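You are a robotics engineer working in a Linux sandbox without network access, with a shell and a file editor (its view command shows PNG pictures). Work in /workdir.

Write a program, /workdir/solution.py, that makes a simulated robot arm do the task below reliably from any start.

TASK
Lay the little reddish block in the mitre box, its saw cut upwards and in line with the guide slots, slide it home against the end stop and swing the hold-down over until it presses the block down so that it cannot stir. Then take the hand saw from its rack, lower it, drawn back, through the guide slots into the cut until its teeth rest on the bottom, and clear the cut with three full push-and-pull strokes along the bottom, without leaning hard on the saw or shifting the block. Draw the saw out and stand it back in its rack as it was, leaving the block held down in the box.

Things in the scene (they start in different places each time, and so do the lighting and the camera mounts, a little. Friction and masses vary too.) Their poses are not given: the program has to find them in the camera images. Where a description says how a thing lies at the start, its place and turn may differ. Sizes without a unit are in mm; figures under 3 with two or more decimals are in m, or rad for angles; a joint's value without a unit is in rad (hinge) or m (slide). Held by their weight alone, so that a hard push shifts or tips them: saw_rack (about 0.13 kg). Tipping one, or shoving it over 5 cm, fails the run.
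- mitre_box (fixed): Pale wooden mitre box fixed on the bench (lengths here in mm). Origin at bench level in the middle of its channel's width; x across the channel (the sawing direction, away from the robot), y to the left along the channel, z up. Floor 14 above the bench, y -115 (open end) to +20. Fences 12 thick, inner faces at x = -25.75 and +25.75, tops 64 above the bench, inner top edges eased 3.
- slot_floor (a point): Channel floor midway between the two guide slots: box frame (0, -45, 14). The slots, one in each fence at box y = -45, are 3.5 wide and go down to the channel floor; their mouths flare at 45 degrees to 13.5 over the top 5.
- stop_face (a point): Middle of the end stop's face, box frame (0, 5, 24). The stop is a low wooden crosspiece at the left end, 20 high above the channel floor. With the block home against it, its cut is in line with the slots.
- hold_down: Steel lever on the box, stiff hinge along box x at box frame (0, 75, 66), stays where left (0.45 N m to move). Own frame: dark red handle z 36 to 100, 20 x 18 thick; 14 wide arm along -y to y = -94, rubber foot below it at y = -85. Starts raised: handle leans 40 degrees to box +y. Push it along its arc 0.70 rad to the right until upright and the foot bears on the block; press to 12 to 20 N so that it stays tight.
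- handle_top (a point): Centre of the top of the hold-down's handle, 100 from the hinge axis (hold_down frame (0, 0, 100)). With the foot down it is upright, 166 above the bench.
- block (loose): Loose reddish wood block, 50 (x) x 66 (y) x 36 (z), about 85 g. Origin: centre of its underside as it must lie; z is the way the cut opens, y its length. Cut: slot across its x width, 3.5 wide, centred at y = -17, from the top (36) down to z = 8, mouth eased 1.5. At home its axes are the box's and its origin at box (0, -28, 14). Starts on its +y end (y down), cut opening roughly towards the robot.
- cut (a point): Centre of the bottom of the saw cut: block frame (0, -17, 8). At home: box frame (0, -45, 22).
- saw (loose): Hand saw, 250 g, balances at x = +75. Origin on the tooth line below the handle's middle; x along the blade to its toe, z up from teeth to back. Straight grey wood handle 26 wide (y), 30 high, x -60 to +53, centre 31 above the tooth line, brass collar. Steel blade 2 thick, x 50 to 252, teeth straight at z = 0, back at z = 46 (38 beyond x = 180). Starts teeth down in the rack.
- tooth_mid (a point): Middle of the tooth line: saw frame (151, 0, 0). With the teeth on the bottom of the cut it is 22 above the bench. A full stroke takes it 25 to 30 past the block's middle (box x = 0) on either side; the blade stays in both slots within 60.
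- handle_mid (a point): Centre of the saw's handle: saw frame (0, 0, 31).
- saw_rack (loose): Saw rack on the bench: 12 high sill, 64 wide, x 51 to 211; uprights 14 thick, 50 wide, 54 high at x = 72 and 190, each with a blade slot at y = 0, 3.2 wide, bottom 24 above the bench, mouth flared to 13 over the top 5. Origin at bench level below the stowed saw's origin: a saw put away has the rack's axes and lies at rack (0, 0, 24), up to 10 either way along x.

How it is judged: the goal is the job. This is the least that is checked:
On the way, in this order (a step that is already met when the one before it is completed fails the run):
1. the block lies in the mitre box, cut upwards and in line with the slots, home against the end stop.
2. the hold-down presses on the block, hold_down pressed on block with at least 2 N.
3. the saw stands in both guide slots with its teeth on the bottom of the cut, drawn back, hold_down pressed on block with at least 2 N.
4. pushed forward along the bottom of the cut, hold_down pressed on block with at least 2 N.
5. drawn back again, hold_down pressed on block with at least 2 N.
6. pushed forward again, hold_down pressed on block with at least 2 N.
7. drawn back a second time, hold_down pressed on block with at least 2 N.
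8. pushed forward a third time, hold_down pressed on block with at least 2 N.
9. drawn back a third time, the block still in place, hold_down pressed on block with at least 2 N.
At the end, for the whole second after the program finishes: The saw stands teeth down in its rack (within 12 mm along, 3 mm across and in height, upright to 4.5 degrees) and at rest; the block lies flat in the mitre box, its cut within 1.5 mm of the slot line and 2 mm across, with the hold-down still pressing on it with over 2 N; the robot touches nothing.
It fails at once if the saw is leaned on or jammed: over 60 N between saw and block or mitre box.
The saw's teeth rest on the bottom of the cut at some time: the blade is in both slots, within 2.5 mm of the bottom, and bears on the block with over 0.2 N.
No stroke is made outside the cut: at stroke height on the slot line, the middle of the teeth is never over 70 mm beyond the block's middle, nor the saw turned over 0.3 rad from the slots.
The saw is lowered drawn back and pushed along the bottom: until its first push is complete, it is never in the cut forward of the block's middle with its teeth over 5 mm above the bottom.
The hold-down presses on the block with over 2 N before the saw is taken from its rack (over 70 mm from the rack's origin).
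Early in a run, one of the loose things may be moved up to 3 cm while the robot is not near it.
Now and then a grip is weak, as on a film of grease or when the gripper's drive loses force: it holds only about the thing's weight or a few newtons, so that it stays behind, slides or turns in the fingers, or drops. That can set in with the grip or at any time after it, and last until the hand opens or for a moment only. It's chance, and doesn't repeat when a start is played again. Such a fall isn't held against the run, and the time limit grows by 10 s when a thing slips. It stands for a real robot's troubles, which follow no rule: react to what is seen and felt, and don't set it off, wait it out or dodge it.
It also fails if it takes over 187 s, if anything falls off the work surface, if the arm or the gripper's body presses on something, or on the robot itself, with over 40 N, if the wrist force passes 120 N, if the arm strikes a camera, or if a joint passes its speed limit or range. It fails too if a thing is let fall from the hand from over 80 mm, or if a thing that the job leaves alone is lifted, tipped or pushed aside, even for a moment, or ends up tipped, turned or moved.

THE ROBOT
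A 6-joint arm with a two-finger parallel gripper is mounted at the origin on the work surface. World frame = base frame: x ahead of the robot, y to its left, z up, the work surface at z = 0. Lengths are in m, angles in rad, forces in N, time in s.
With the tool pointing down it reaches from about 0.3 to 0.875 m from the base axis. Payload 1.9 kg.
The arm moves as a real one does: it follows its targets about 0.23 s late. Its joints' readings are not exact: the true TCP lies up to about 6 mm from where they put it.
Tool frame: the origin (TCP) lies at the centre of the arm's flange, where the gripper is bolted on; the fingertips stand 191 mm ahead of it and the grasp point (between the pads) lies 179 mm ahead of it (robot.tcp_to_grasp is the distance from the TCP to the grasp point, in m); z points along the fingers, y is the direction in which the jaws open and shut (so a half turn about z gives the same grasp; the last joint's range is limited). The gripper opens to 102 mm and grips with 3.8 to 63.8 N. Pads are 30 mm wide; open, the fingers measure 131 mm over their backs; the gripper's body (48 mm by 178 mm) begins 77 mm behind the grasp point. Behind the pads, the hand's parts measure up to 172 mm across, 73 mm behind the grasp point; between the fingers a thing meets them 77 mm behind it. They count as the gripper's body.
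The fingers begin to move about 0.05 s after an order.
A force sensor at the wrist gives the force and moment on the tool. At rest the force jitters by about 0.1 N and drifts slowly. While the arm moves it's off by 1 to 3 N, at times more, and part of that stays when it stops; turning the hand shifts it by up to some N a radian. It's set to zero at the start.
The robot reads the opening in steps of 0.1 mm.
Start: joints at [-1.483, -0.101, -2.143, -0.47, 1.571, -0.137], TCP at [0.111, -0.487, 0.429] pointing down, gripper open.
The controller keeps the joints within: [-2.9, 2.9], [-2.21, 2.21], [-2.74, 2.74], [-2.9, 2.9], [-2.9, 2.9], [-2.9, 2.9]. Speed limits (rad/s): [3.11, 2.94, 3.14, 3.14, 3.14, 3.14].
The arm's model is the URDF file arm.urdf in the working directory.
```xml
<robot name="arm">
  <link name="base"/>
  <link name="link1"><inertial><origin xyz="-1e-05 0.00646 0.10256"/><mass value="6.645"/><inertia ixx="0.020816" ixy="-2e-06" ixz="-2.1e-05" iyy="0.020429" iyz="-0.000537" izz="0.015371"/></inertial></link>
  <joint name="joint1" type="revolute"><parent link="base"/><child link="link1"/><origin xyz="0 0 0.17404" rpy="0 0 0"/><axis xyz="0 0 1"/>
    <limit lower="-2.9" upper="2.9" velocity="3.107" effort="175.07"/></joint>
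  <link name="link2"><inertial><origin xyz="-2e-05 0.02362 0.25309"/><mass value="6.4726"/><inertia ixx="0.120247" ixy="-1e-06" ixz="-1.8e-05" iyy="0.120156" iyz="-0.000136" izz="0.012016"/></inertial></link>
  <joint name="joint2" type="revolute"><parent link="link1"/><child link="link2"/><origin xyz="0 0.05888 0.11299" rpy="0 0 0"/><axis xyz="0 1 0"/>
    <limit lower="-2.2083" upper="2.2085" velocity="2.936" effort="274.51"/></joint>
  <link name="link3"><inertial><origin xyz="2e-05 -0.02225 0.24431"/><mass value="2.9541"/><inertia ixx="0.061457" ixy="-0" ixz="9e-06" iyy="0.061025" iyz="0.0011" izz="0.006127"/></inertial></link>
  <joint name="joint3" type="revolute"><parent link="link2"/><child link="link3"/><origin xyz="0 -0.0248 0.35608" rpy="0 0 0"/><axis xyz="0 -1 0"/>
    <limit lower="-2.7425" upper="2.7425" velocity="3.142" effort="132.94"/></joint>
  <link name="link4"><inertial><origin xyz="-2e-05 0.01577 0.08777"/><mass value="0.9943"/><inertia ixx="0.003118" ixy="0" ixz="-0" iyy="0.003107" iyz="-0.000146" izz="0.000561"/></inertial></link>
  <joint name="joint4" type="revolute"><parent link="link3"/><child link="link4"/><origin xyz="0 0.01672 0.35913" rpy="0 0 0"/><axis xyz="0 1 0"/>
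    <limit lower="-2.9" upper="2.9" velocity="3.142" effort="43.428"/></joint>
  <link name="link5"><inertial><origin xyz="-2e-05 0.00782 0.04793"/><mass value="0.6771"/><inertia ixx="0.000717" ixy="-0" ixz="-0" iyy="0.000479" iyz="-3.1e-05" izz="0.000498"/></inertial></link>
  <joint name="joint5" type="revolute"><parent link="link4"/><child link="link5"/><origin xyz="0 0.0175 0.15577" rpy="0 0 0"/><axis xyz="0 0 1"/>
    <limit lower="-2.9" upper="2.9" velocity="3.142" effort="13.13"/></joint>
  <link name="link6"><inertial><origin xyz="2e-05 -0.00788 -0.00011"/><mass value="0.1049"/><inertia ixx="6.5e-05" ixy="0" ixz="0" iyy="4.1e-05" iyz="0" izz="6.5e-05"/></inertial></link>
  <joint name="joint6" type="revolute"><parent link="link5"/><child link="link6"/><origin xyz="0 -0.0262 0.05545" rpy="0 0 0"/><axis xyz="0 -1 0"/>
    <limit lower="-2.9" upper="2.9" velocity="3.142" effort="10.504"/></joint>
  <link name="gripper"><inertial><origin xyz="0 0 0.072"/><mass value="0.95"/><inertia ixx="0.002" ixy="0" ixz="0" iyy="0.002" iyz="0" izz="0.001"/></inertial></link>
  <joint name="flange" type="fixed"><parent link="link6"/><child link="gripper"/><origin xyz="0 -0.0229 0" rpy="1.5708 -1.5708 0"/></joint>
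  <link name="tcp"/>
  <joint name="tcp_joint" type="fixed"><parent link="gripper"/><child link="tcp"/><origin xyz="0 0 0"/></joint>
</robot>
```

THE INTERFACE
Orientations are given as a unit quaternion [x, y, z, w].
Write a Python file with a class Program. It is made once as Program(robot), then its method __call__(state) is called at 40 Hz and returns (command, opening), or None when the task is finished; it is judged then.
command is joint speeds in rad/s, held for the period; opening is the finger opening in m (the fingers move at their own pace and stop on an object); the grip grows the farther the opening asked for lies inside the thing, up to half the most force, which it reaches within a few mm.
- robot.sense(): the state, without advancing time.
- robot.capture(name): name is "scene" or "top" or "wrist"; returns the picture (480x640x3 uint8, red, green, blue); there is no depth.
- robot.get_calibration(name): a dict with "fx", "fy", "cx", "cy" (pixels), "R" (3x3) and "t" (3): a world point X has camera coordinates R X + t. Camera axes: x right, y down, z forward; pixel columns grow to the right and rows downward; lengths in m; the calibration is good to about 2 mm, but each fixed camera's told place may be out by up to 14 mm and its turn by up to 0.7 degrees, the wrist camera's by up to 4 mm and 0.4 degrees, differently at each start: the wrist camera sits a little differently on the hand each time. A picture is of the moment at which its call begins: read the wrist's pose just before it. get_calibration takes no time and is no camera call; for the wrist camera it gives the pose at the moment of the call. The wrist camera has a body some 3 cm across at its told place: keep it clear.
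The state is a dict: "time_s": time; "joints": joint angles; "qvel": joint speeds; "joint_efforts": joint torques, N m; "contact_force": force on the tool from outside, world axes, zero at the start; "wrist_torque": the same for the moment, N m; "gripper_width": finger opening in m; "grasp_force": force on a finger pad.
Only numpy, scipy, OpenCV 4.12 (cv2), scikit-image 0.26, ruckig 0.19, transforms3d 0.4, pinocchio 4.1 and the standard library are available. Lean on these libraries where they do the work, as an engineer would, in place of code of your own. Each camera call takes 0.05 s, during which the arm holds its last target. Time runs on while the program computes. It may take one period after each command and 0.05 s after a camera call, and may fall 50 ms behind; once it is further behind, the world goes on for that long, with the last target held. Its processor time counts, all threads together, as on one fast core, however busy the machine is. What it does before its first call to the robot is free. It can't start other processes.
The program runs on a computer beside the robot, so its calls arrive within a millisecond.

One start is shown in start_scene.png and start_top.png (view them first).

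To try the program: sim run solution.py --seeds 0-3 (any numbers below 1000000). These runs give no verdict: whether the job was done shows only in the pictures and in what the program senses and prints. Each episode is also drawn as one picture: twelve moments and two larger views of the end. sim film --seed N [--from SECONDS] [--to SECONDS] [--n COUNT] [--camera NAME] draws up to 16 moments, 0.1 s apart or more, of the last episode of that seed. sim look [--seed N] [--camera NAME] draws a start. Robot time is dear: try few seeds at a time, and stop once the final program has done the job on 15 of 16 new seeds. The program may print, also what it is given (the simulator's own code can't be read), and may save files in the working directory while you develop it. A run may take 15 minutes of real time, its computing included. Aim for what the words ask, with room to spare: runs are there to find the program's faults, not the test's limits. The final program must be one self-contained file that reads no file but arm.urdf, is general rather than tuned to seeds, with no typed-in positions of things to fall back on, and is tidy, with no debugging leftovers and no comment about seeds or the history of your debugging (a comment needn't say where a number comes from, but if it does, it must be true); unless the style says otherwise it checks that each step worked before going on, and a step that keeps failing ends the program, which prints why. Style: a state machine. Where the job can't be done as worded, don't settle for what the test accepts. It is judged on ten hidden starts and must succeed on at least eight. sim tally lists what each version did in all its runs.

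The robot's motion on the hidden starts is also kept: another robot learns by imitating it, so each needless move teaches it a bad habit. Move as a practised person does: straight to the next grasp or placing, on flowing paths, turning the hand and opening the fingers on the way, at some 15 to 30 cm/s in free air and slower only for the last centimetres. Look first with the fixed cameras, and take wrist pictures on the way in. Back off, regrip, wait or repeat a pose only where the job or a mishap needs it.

View /workdir/start_scene.png

View /workdir/start_top.png

```bash
cd /workdir; ls -la; sim --help; sim run --help; sim look --help; sim film --help; nproc; free -g; python3 -V
```

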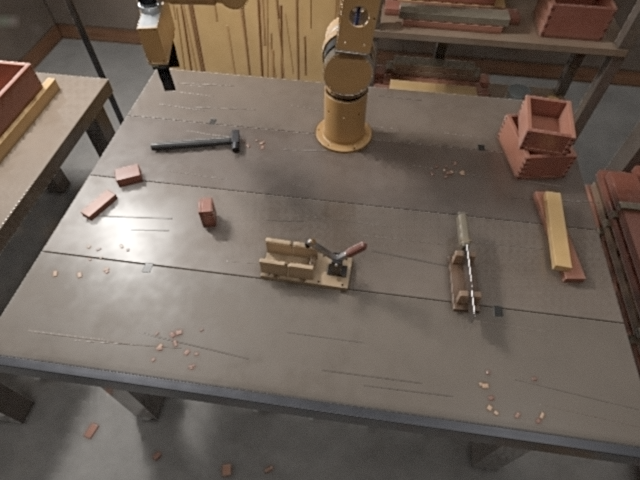

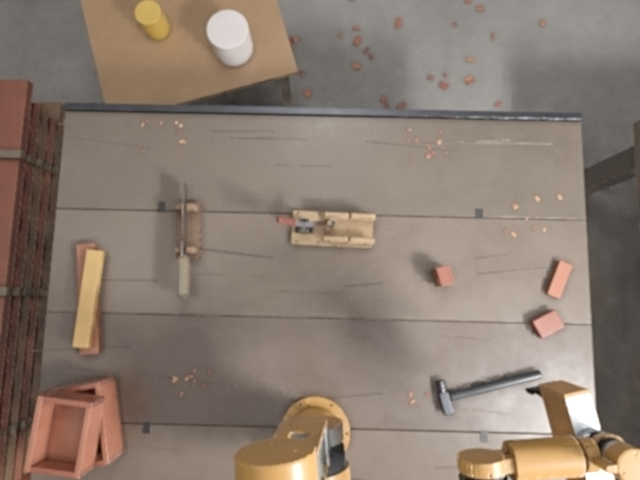

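```text
total 756
drwxr-xr-x  3 agent agent   4096 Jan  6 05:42 .
drwxr-xr-x 23 root  root    4096 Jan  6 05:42 ..
-rw-r--r--  1 agent agent   3049 Jan  1  1970 arm.urdf
drwxr-xr-x  2 agent agent   4096 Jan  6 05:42 pics
-rw-r--r--  1 agent agent 393644 Jan  1  1970 start_scene.png
-rw-r--r--  1 agent agent 360145 Jan  1  1970 start_top.png
usage: sim [-h] {run,look,film,tally} ...

positional arguments:
  {run,look,film,tally}

options:
  -h, --help            show this help message and exit
usage: sim run [-h] [--seeds SEEDS] [--film] program

positional arguments:
  program

options:
  -h, --help     show this help message and exit
  --seeds SEEDS
  --film
usage: sim look [-h] [--seed SEED] [--camera CAMERA]

options:
  -h, --help       show this help message and exit
  --seed SEED
  --camera CAMERA
usage: sim film [-h] [--seed SEED] [--from START] [--to STOP] [--n N]
                [--camera CAMERA]

options:
  -h, --help       show this help message and exit
  --seed SEED
  --from START
  --to STOP
  --n N
  --camera CAMERA
4
               total        used        free      shared  buff/cache   available
Mem:               7           0           7           0           0           7
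Swap:              0           0           0
Python 3.13.15
```

```bash
cd /workdir; cat arm.urdf | head -5; ls pics; for s in 1 2 3; do sim look --seed $s --camera top; done; sim look --seed 1 --camera wrist; sim tally; ls pics; python3 -c "import mujoco" ; pip list 2>/dev/null
```

```text
<robot name="arm">
  <link name="base"/>
  <link name="link1"><inertial><origin xyz="-1e-05 0.00646 0.10256"/><mass value="6.645"/><inertia ixx="0.020816" ixy="-2e-06" ixz="-2.1e-05" iyy="0.020429" iyz="-0.000537" izz="0.015371"/></inertial></link>
  <joint name="joint1" type="revolute"><parent link="base"/><child link="link1"/><origin xyz="0 0 0.17404" rpy="0 0 0"/><axis xyz="0 0 1"/>
    <limit lower="-2.9" upper="2.9" velocity="3.107" effort="175.07"/></joint>
picture: /workdir/pics/look_1.png
picture: /workdir/pics/look_2.png
picture: /workdir/pics/look_3.png
picture: /workdir/pics/look_4.png
no runs yet
look_1.png
look_2.png
look_3.png
look_4.png
```

```bash
cd /workdir; python3 -c "
import cv2,numpy as np
im=[cv2.imread(f'pics/look_{i}.png') for i in (1,2,3,4)]
print([i.shape for i in im])
cv2.imwrite('pics/m.png',np.vstack([np.hstack(im[:2]),np.hstack(im[2:])]))
"; python3 -c "import mujoco; print(mujoco.__version__)"; python3 -c "import matplotlib; print(matplotlib.__version__)"
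```

View /workdir/pics/m.png

```text
[(480, 640, 3), (480, 640, 3), (480, 640, 3), (480, 640, 3)]
3.10.0
Traceback (most recent call last):
  File "<string>", line 1, in <module>
    import matplotlib; print(matplotlib.__version__)
    ^^^^^^^^^^^^^^^^^
ModuleNotFoundError: No module named 'matplotlib'
```

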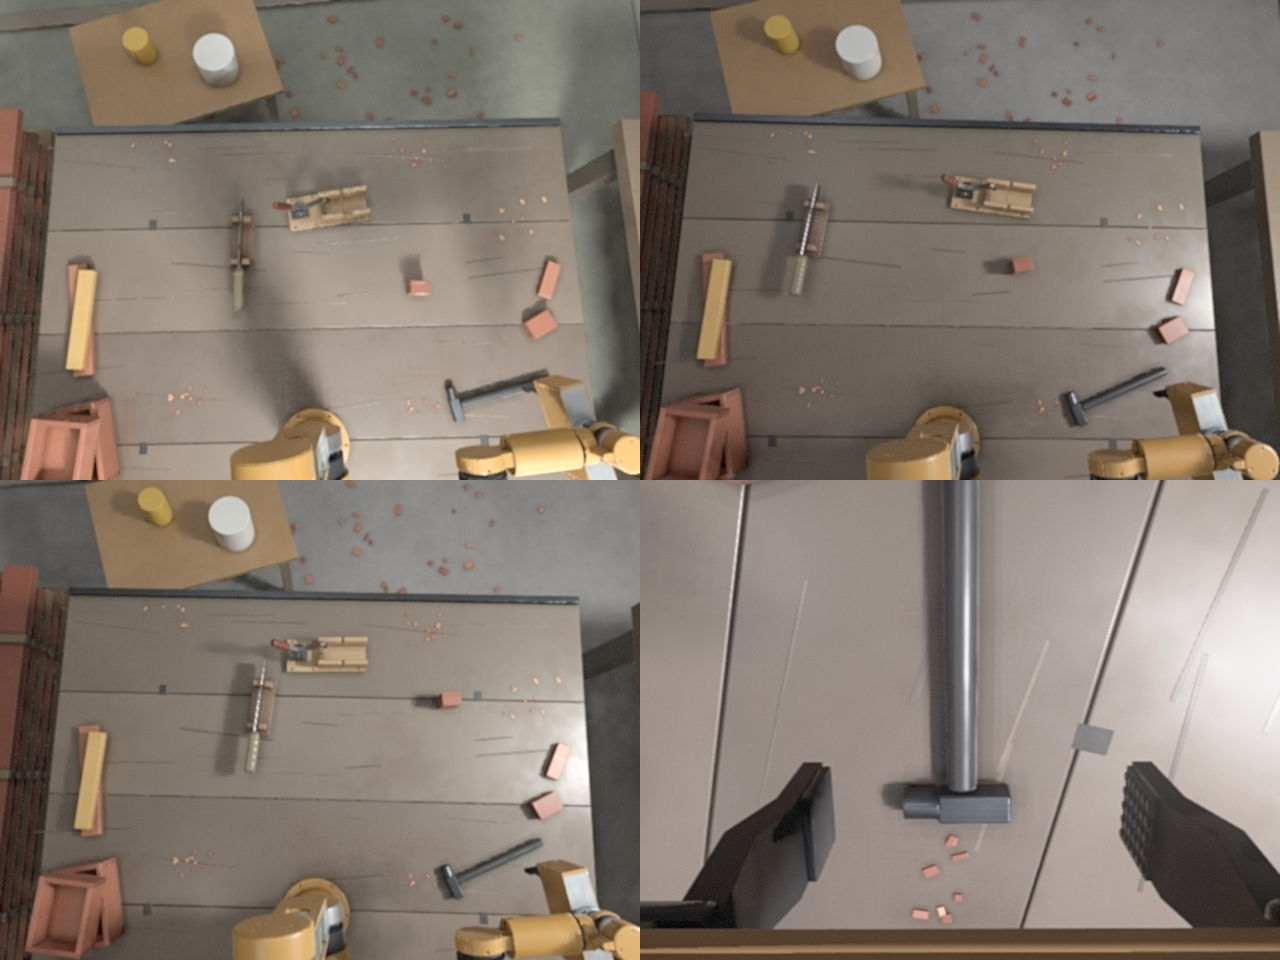

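```bash
mkdir -p /workdir/dev/data; cd /workdir; cat > dev/p0.py <<'E'
import numpy as np, pickle, time, os
class Program:
    def __init__(s, robot):
        s.r=robot; s.g=s.run(); s.log=[]
        print([a for a in dir(robot) if not a.startswith('_')], robot.tcp_to_grasp, os.getcwd())
    def run(s):
        d={}
        for n in ('scene','top','wrist'):
            st=s.r.sense(); c=s.r.get_calibration(n); d[n]=(s.r.capture(n),c,st)
        print(st)
        for i in range(20): yield np.array([.5,0,0,0,0,.5]),0.1
        for i in range(30): yield np.zeros(6),0.05
        st=s.r.sense(); c=s.r.get_calibration('wrist'); d['w50']=(s.r.capture('wrist'),c,st)
        for i in range(30): yield np.zeros(6),0.0
        st=s.r.sense(); c=s.r.get_calibration('wrist'); d['w0']=(s.r.capture('wrist'),c,st)
        d['log']=s.log
        pickle.dump(d,open('/workdir/dev/data/p0_%d.pkl'%(time.time()*1000%1e8),'wb'))
    def __call__(s,st):
        s.log.append(st)
        return next(s.g,None)
E
time sim run dev/p0.py --seeds 0-1; ls dev/data
```

```text
seed 0: ran (3.55 s)
  peaks (forces smoothed over 0.04 s; joint_speed as a share of its limit): {'wrist_N': 1.14, 'joint_speed': 0.16}
  printed:
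    ['MotionError', 'capture', 'get_calibration', 'sense', 'tcp_to_grasp'] 0.1794 /workdir
    {'time_s': 0.1, 'joints': array([-1.48299494, -0.10128883, -2.14262375, -0.4697943 ,  1.57080257,
           -0.13699792]), 'qvel': array([-4.10542490e-04,  1.47506668e-04, -2.46006723e-06,  2.72512665e-04,
           -1.50740772e-03,  9.05428964e-04]), 'joint_efforts': array([-3.99201541e-03, -1.86092790e+01,  2.11305515e+01, -4.49613752e+00,
            4.28366778e-03, -5.42119462e-03]), 'contact_force': array([-0.0010349 , -0.05392784,  0.02293396]), 'wrist_torque': array([0.00596914, 0.00816588, 0.00257286]), 'grasp_force': 0.0, 'gripper_width': 0.102009}
seed 1: ran (3.55 s)
  peaks (forces smoothed over 0.04 s; joint_speed as a share of its limit): {'wrist_N': 1.14, 'joint_speed': 0.16}
  printed:
    ['MotionError', 'capture', 'get_calibration', 'sense', 'tcp_to_grasp'] 0.1794 /workdir
    {'time_s': 0.1, 'joints': array([-1.48299523, -0.10128291, -2.14261612, -0.46980097,  1.57079974,
           -0.13700405]), 'qvel': array([ 1.88923005e-04,  3.76930848e-04, -3.41174454e-04, -6.02438540e-05,
           -1.87510332e-04,  5.89759837e-04]), 'joint_efforts': array([-3.36742595e-03, -1.86126657e+01,  2.11265890e+01, -4.49360331e+00,
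           -3.31007721e-03, -1.70459832e-04]), 'contact_force': array([ 0.0862543 , -0.00804645,  0.01625981]), 'wrist_torque': array([ 0.00194   , -0.01138343, -0.01730612]), 'grasp_force': 0.0, 'gripper_width': 0.102009}
seed 0 drawn, picture: /workdir/pics/film_2_0.png
seed 1 drawn, picture: /workdir/pics/film_2_1.png
2 run
p0_15287414.pkl
p0_15288072.pkl

real	0m8.354s
user	0m0.033s
sys	0m0.022s
```

```bash
cd /workdir; cat > dev/a0.py <<'E'
import pickle,glob,numpy as np,pinocchio as pin,cv2
np.set_printoptions(precision=4,suppress=True,linewidth=160)
m=pin.buildModelFromUrdf('arm.urdf');D=m.createData();f=m.getFrameId('tcp')
def fk(q):
    pin.framesForwardKinematics(m,D,q);return D.oMf[f].homogeneous.copy()
ims=[]
for fn in sorted(glob.glob('dev/data/p0*')):
    d=pickle.load(open(fn,'rb'))
    for n in ('scene','top','wrist','w50'):
        im,c,st=d[n];T=np.eye(4);T[:3,:3]=c['R'];T[:3,3]=c['t'];T=np.linalg.inv(T)
        print(n,{k:v for k,v in c.items() if k not in 'Rt'});print(T[:3])
        if n[0]=='w': print((np.linalg.inv(fk(st['joints']))@T)[:3]); print(fk(st['joints'])[:3])
    ims.append(np.hstack([d[n][0] for n in('wrist','w50','w0')]))
for s in d['log']: print('%.3f'%s['time_s'],s['joints'][[0,5]]-d['log'][0]['joints'][[0,5]],s['qvel'][[0,5]],s['contact_force'],s['gripper_width'],s['grasp_force'])
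cv2.imwrite('pics/m.png',np.vstack(ims)[...,::-1])
E
python3 dev/a0.py
```

View /workdir/pics/m.png

View /workdir/pics/film_2_0.png

```text
scene {'fx': 445.4232618975615, 'fy': 445.4232618975615, 'cx': 323.0300223769497, 'cy': 243.16137602397632}
[[-0.1169  0.7966 -0.5931  1.1584]
 [ 0.9931  0.0996 -0.0619  0.0684]
 [ 0.0098 -0.5963 -0.8027  0.9408]]
top {'fx': 456.68592925096164, 'fy': 456.68592925096164, 'cx': 315.7269084785607, 'cy': 236.15179199910082}
[[-0.0196 -0.9848  0.1725  0.3229]
 [-0.9998  0.021   0.0061 -0.0049]
 [-0.0096 -0.1723 -0.985   1.2769]]
wrist {'fx': 525.5827453303231, 'fy': 525.5827453303231, 'cx': 317.035277653485, 'cy': 229.5918918550978}
[[-0.9749 -0.2136 -0.0629  0.1383]
 [-0.2226  0.9354  0.2748 -0.564 ]
 [ 0.0001  0.2819 -0.9594  0.4099]]
[[-0.0003 -0.9597 -0.2812  0.0807]
 [ 1.     -0.0004  0.0001 -0.0091]
 [-0.0002 -0.2812  0.9597  0.0192]]
[[ 0.2229 -0.9748 -0.0001  0.1115]
 [-0.9748 -0.2229  0.0007 -0.4874]
 [-0.0007 -0.0001 -1.      0.4292]]
w50 {'fx': 525.5827453303231, 'fy': 525.5827453303231, 'cx': 317.035277653485, 'cy': 229.5918918550978}
[[-0.9752 -0.2125 -0.0626  0.2547]
 [-0.2215  0.9358  0.2743 -0.5217]
 [ 0.0002  0.2814 -0.9596  0.4101]]
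[[-0.0003 -0.9597 -0.2812  0.0807]
 [ 1.     -0.0004  0.0001 -0.0091]
 [-0.0002 -0.2812  0.9597  0.0192]]
[[ 0.2218 -0.9751 -0.0001  0.228 ]
 [-0.9751 -0.2218  0.0002 -0.445 ]
 [-0.0002  0.     -1.      0.4293]]
scene {'fx': 445.4232618975615, 'fy': 445.4232618975615, 'cx': 323.0300223769497, 'cy': 243.16137602397632}
[[-0.1598  0.7975 -0.5817  1.1522]
 [ 0.9871  0.1361 -0.0846  0.0875]
 [ 0.0117 -0.5877 -0.809   0.9868]]
top {'fx': 456.68592925096164, 'fy': 456.68592925096164, 'cx': 315.7269084785607, 'cy': 236.15179199910082}
[[-0.013  -0.9865  0.1635  0.3503]
 [-0.9999  0.0126 -0.0032 -0.0185]
 [ 0.0011 -0.1635 -0.9865  1.2622]]
wrist {'fx': 525.5827453303231, 'fy': 525.5827453303231, 'cx': 317.035277653485, 'cy': 229.5918918550978}
[[-0.9749 -0.2136 -0.0629  0.1383]
 [-0.2226  0.9354  0.2748 -0.564 ]
 [ 0.0001  0.2819 -0.9594  0.4099]]
[[-0.0003 -0.9597 -0.2812  0.0807]
 [ 1.     -0.0004  0.0001 -0.0091]
 [-0.0002 -0.2812  0.9597  0.0192]]
[[ 0.2229 -0.9748 -0.0001  0.1115]
 [-0.9748 -0.2229  0.0007 -0.4874]
 [-0.0007 -0.0001 -1.      0.4292]]
w50 {'fx': 525.5827453303231, 'fy': 525.5827453303231, 'cx': 317.035277653485, 'cy': 229.5918918550978}
[[-0.9752 -0.2125 -0.0626  0.2547]
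 [-0.2215  0.9358  0.2743 -0.5217]
 [ 0.0002  0.2814 -0.9596  0.4101]]
[[-0.0003 -0.9597 -0.2812  0.0807]
 [ 1.     -0.0003  0.0001 -0.0091]
 [-0.0002 -0.2812  0.9597  0.0192]]
[[ 0.2218 -0.9751 -0.0001  0.228 ]
 [-0.9751 -0.2218  0.0002 -0.445 ]
 [-0.0002  0.     -1.      0.4293]]
0.000 [0. 0.] [ 0.0002 -0.0003] [0. 0. 0.] 0.102009 0.0
0.175 [0. 0.] [-0.0004 -0.0006] [0.0088 0.0613 0.0189] 0.102009 0.0
0.200 [0. 0.] [-0.0005  0.0005] [-0.1093  0.0064 -0.1008] 0.102009 0.0
0.225 [0.0001 0.0001] [0.0081 0.0204] [-0.3707 -0.029  -0.0531] 0.101121 0.0
0.250 [0.0006 0.0015] [0.0374 0.0934] [-0.7067 -0.1265 -0.0587] 0.100677 0.0
0.275 [0.0021 0.0045] [0.0851 0.138 ] [-1.0346 -0.5684 -0.1599] 0.100455 0.0
0.300 [0.0049 0.0084] [0.1405 0.1806] [-1.5376 -0.2279  0.2526] 0.100233 0.0
0.325 [0.0091 0.0136] [0.2002 0.2277] [-1.3268 -0.2172  0.3516] 0.100122 0.0
0.350 [0.0149 0.0198] [0.2569 0.2695] [-1.2306  0.782   0.5743] 0.100122 0.0
0.375 [0.022 0.027] [0.3095 0.3053] [-1.7641  0.4822  1.0494] 0.100011 0.0
0.400 [0.0302 0.0349] [0.352  0.3322] [-1.5875 -0.248   0.4754] 0.100011 0.0
0.425 [0.0394 0.0436] [0.3839 0.3598] [-1.4012 -0.3747  0.8214] 0.100011 0.0
0.450 [0.0494 0.0529] [0.4093 0.385 ] [-0.2749 -0.074   0.6073] 0.100011 0.0
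0.475 [0.0598 0.0628] [0.4283 0.4038] [ 0.0807 -0.4587 -0.1632] 0.100011 0.0
0.500 [0.0707 0.0731] [0.443  0.4211] [-0.4774 -0.0883  0.3561] 0.100011 0.0
0.525 [0.0819 0.0839] [0.4544 0.4348] [-0.3689  0.0033 -1.1654] 0.100011 0.0
0.550 [0.0934 0.0949] [0.4631 0.4465] [-0.3838  0.2322 -1.0282] 0.100011 0.0
0.575 [0.1051 0.1062] [0.4708 0.456 ] [-1.1946  0.6487 -0.8349] 0.100011 0.0
0.600 [0.1169 0.1177] [0.4771 0.4639] [-0.9455 -0.2333 -0.0375] 0.100011 0.0
0.625 [0.1289 0.1294] [0.4811 0.4697] [-0.9407  0.2324 -0.4841] 0.100011 0.0
0.650 [0.141  0.1412] [0.4847 0.4751] [-0.5069  0.8149  0.0456] 0.100011 0.0
0.675 [0.1531 0.1531] [0.4871 0.4804] [-1.349   0.2113  0.319 ] 0.100011 0.0
0.700 [0.1654 0.1652] [0.4886 0.4795] [-0.8405 -0.1924  0.0401] 0.100011 0.0
0.725 [0.1775 0.1769] [0.4771 0.4492] [-0.5737 -0.9044 -0.1323] 0.097791 0.0
0.750 [0.1891 0.1876] [0.4481 0.4037] [-0.7176 -0.5357  0.5304] 0.093462 0.0
0.775 [0.1997 0.1971] [0.4043 0.3591] [-0.1861  0.5241  0.6724] 0.087801 0.0
0.800 [0.2092 0.2056] [0.3533 0.3134] [ 0.4711  0.5727 -0.5096] 0.081474 0.0
0.825 [0.2174 0.2129] [0.2993 0.2701] [0.2917 0.1774 0.1076] 0.074592 0.0
0.850 [0.2242 0.2191] [0.2446 0.2312] [ 0.9944 -0.2059  0.065 ] 0.067488 0.0
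0.875 [0.2296 0.2244] [0.1931 0.1944] [ 0.6145  0.3297 -0.3653] 0.060606 0.0
0.900 [0.2339 0.2289] [0.1499 0.163 ] [ 0.3039  0.1089 -0.2149] 0.056277 0.0
0.925 [0.2372 0.2326] [0.1135 0.1358] [ 0.4167  0.0983 -0.4894] 0.053724 0.0
0.950 [0.2396 0.2357] [0.0839 0.1131] [ 0.135  -0.1734 -0.2781] 0.05217 0.0
0.975 [0.2414 0.2383] [0.0609 0.0936] [-0.1127  0.0997 -0.2413] 0.051282 0.0
1.000 [0.2427 0.2405] [0.0444 0.0768] [ 0.2495  0.2148 -0.2951] 0.050727 0.0
1.025 [0.2437 0.2422] [0.0327 0.0646] [ 0.5368  0.3362 -0.1103] 0.050505 0.0
1.050 [0.2444 0.2437] [0.0246 0.0523] [-0.0448  0.0814 -0.0096] 0.050283 0.0
1.075 [0.2449 0.2448] [0.0186 0.0426] [-0.1323  0.2036  0.0079] 0.050172 0.0
1.100 [0.2453 0.2458] [0.0159 0.0358] [-0.0887 -0.0094 -0.1211] 0.050061 0.0
1.125 [0.2457 0.2466] [0.013  0.0285] [-0.1645  0.0877 -0.1324] 0.050061 0.0
1.150 [0.246  0.2473] [0.0121 0.0232] [-0.0259  0.0269 -0.1204] 0.050061 0.0
1.175 [0.2463 0.2478] [0.0116 0.0186] [-0.0978 -0.1721 -0.096 ] 0.050061 0.0
1.200 [0.2466 0.2482] [0.0117 0.0152] [ 0.0371  0.2026 -0.2523] 0.050061 0.0
1.225 [0.2469 0.2486] [0.0113 0.0124] [ 0.0145 -0.0352  0.0137] 0.050061 0.0
1.250 [0.2472 0.2488] [0.0111 0.0106] [-0.1545 -0.0065 -0.0784] 0.04995 0.0
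1.275 [0.2474 0.2491] [0.0103 0.0075] [-0.1247 -0.0858  0.0365] 0.04995 0.0
1.300 [0.2477 0.2493] [0.0105 0.0064] [-0.2391 -0.0947 -0.0163] 0.04995 0.0
1.325 [0.2479 0.2494] [0.009  0.0048] [-0.2362 -0.0306 -0.0586] 0.04995 0.0
1.350 [0.2482 0.2495] [0.0091 0.0047] [-0.1502 -0.0354 -0.1061] 0.04995 0.0
1.375 [0.2484 0.2496] [0.008  0.0042] [-0.0984  0.0687 -0.1125] 0.04995 0.0
1.400 [0.2486 0.2497] [0.0078 0.0028] [-0.0995  0.1786 -0.1671] 0.04995 0.0
1.475 [0.2491 0.2499] [0.0056 0.0025] [-0.1427  0.0496 -0.0829] 0.04995 0.0
1.500 [0.2492 0.2499] [0.0045 0.0015] [-0.1268  0.1133 -0.0976] 0.04995 0.0
1.525 [0.2493 0.2499] [0.0036 0.0012] [-0.2248  0.0969  0.0088] 0.047841 0.0
1.550 [0.2494 0.2499] [0.0041 0.0008] [-0.104   0.0428 -0.0365] 0.043512 0.0
1.575 [0.2495 0.2499] [0.0033 0.0008] [-0.1226  0.0956 -0.0393] 0.037851 0.0
1.600 [0.2496 0.25  ] [ 0.0026 -0.0001] [-0.1454  0.1775 -0.1248] 0.031413 0.0
1.625 [0.2496 0.25  ] [ 0.0032 -0.0001] [-0.1154  0.0776  0.0885] 0.024642 0.0
1.650 [0.2497 0.25  ] [0.002 0.   ] [-0.0661  0.196   0.0162] 0.017538 0.0
1.675 [0.2497 0.25  ] [0.0025 0.0006] [-0.1467  0.0241 -0.0475] 0.010656 0.0
1.700 [0.2498 0.25  ] [ 0.0021 -0.0007] [-0.0677  0.0217 -0.1174] 0.006327 0.0
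1.725 [0.2498 0.25  ] [0.0019 0.0009] [-0.109   0.1161 -0.129 ] 0.003663 0.0
1.750 [0.2498 0.25  ] [ 0.0006 -0.0002] [ 0.0379  0.1249 -0.1776] 0.00222 0.0
1.775 [0.2499 0.25  ] [ 0.0009 -0.0005] [-0.0976  0.1906 -0.0301] 0.001332 0.0
1.800 [0.2499 0.25  ] [0.0007 0.0002] [-0.0617  0.0588 -0.1041] 0.000777 0.0
1.825 [0.2499 0.25  ] [-0.0005  0.0005] [-0.1139  0.0174 -0.0438] 0.000444 0.0
1.850 [0.2499 0.25  ] [ 0.0006 -0.0001] [-0.0054  0.2015 -0.1456] 0.000444 0.0
1.875 [0.2499 0.25  ] [0.     0.0002] [-0.1444  0.0781 -0.0732] 0.000444 0.0
1.900 [0.25 0.25] [0.0002 0.0007] [-0.0166  0.1363 -0.1077] 0.000444 0.0
1.925 [0.25 0.25] [0.0003 0.0006] [ 0.0644  0.0726 -0.1687] 0.000444 0.0
1.950 [0.25 0.25] [ 0.0005 -0.0005] [ 0.0315  0.088  -0.0768] 0.000444 0.0
1.975 [0.25 0.25] [0.0006 0.0005] [-0.0623 -0.0248 -0.1275] 0.000444 0.0
2.000 [0.25 0.25] [0.0003 0.0001] [-0.0642  0.0008 -0.0406] 0.000444 0.0
2.025 [0.25 0.25] [-0.0005  0.0003] [-0.1134  0.1703 -0.1345] 0.000444 0.0
2.050 [0.25 0.25] [ 0.0006 -0.0006] [-0.0635  0.0095 -0.1945] 0.000444 0.0
2.075 [0.25 0.25] [ 0.0004 -0.0001] [ 0.007   0.064  -0.1779] 0.000444 0.0
2.100 [0.25 0.25] [0.0002 0.0002] [-0.0504  0.0417 -0.1201] 0.000444 0.0
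2.125 [0.25 0.25] [0.0009 0.0002] [-0.1122  0.0703 -0.1618] 0.000444 0.0
2.150 [0.25 0.25] [0.0005 0.0009] [-0.0669  0.1148 -0.2081] 0.000444 0.0
2.175 [0.25 0.25] [ 0.0001 -0.0001] [-0.1075  0.0658 -0.1485] 0.000444 0.0
2.200 [0.25 0.25] [ 0.0004 -0.0008] [-0.125   0.0831 -0.1605] 0.000444 0.0
```

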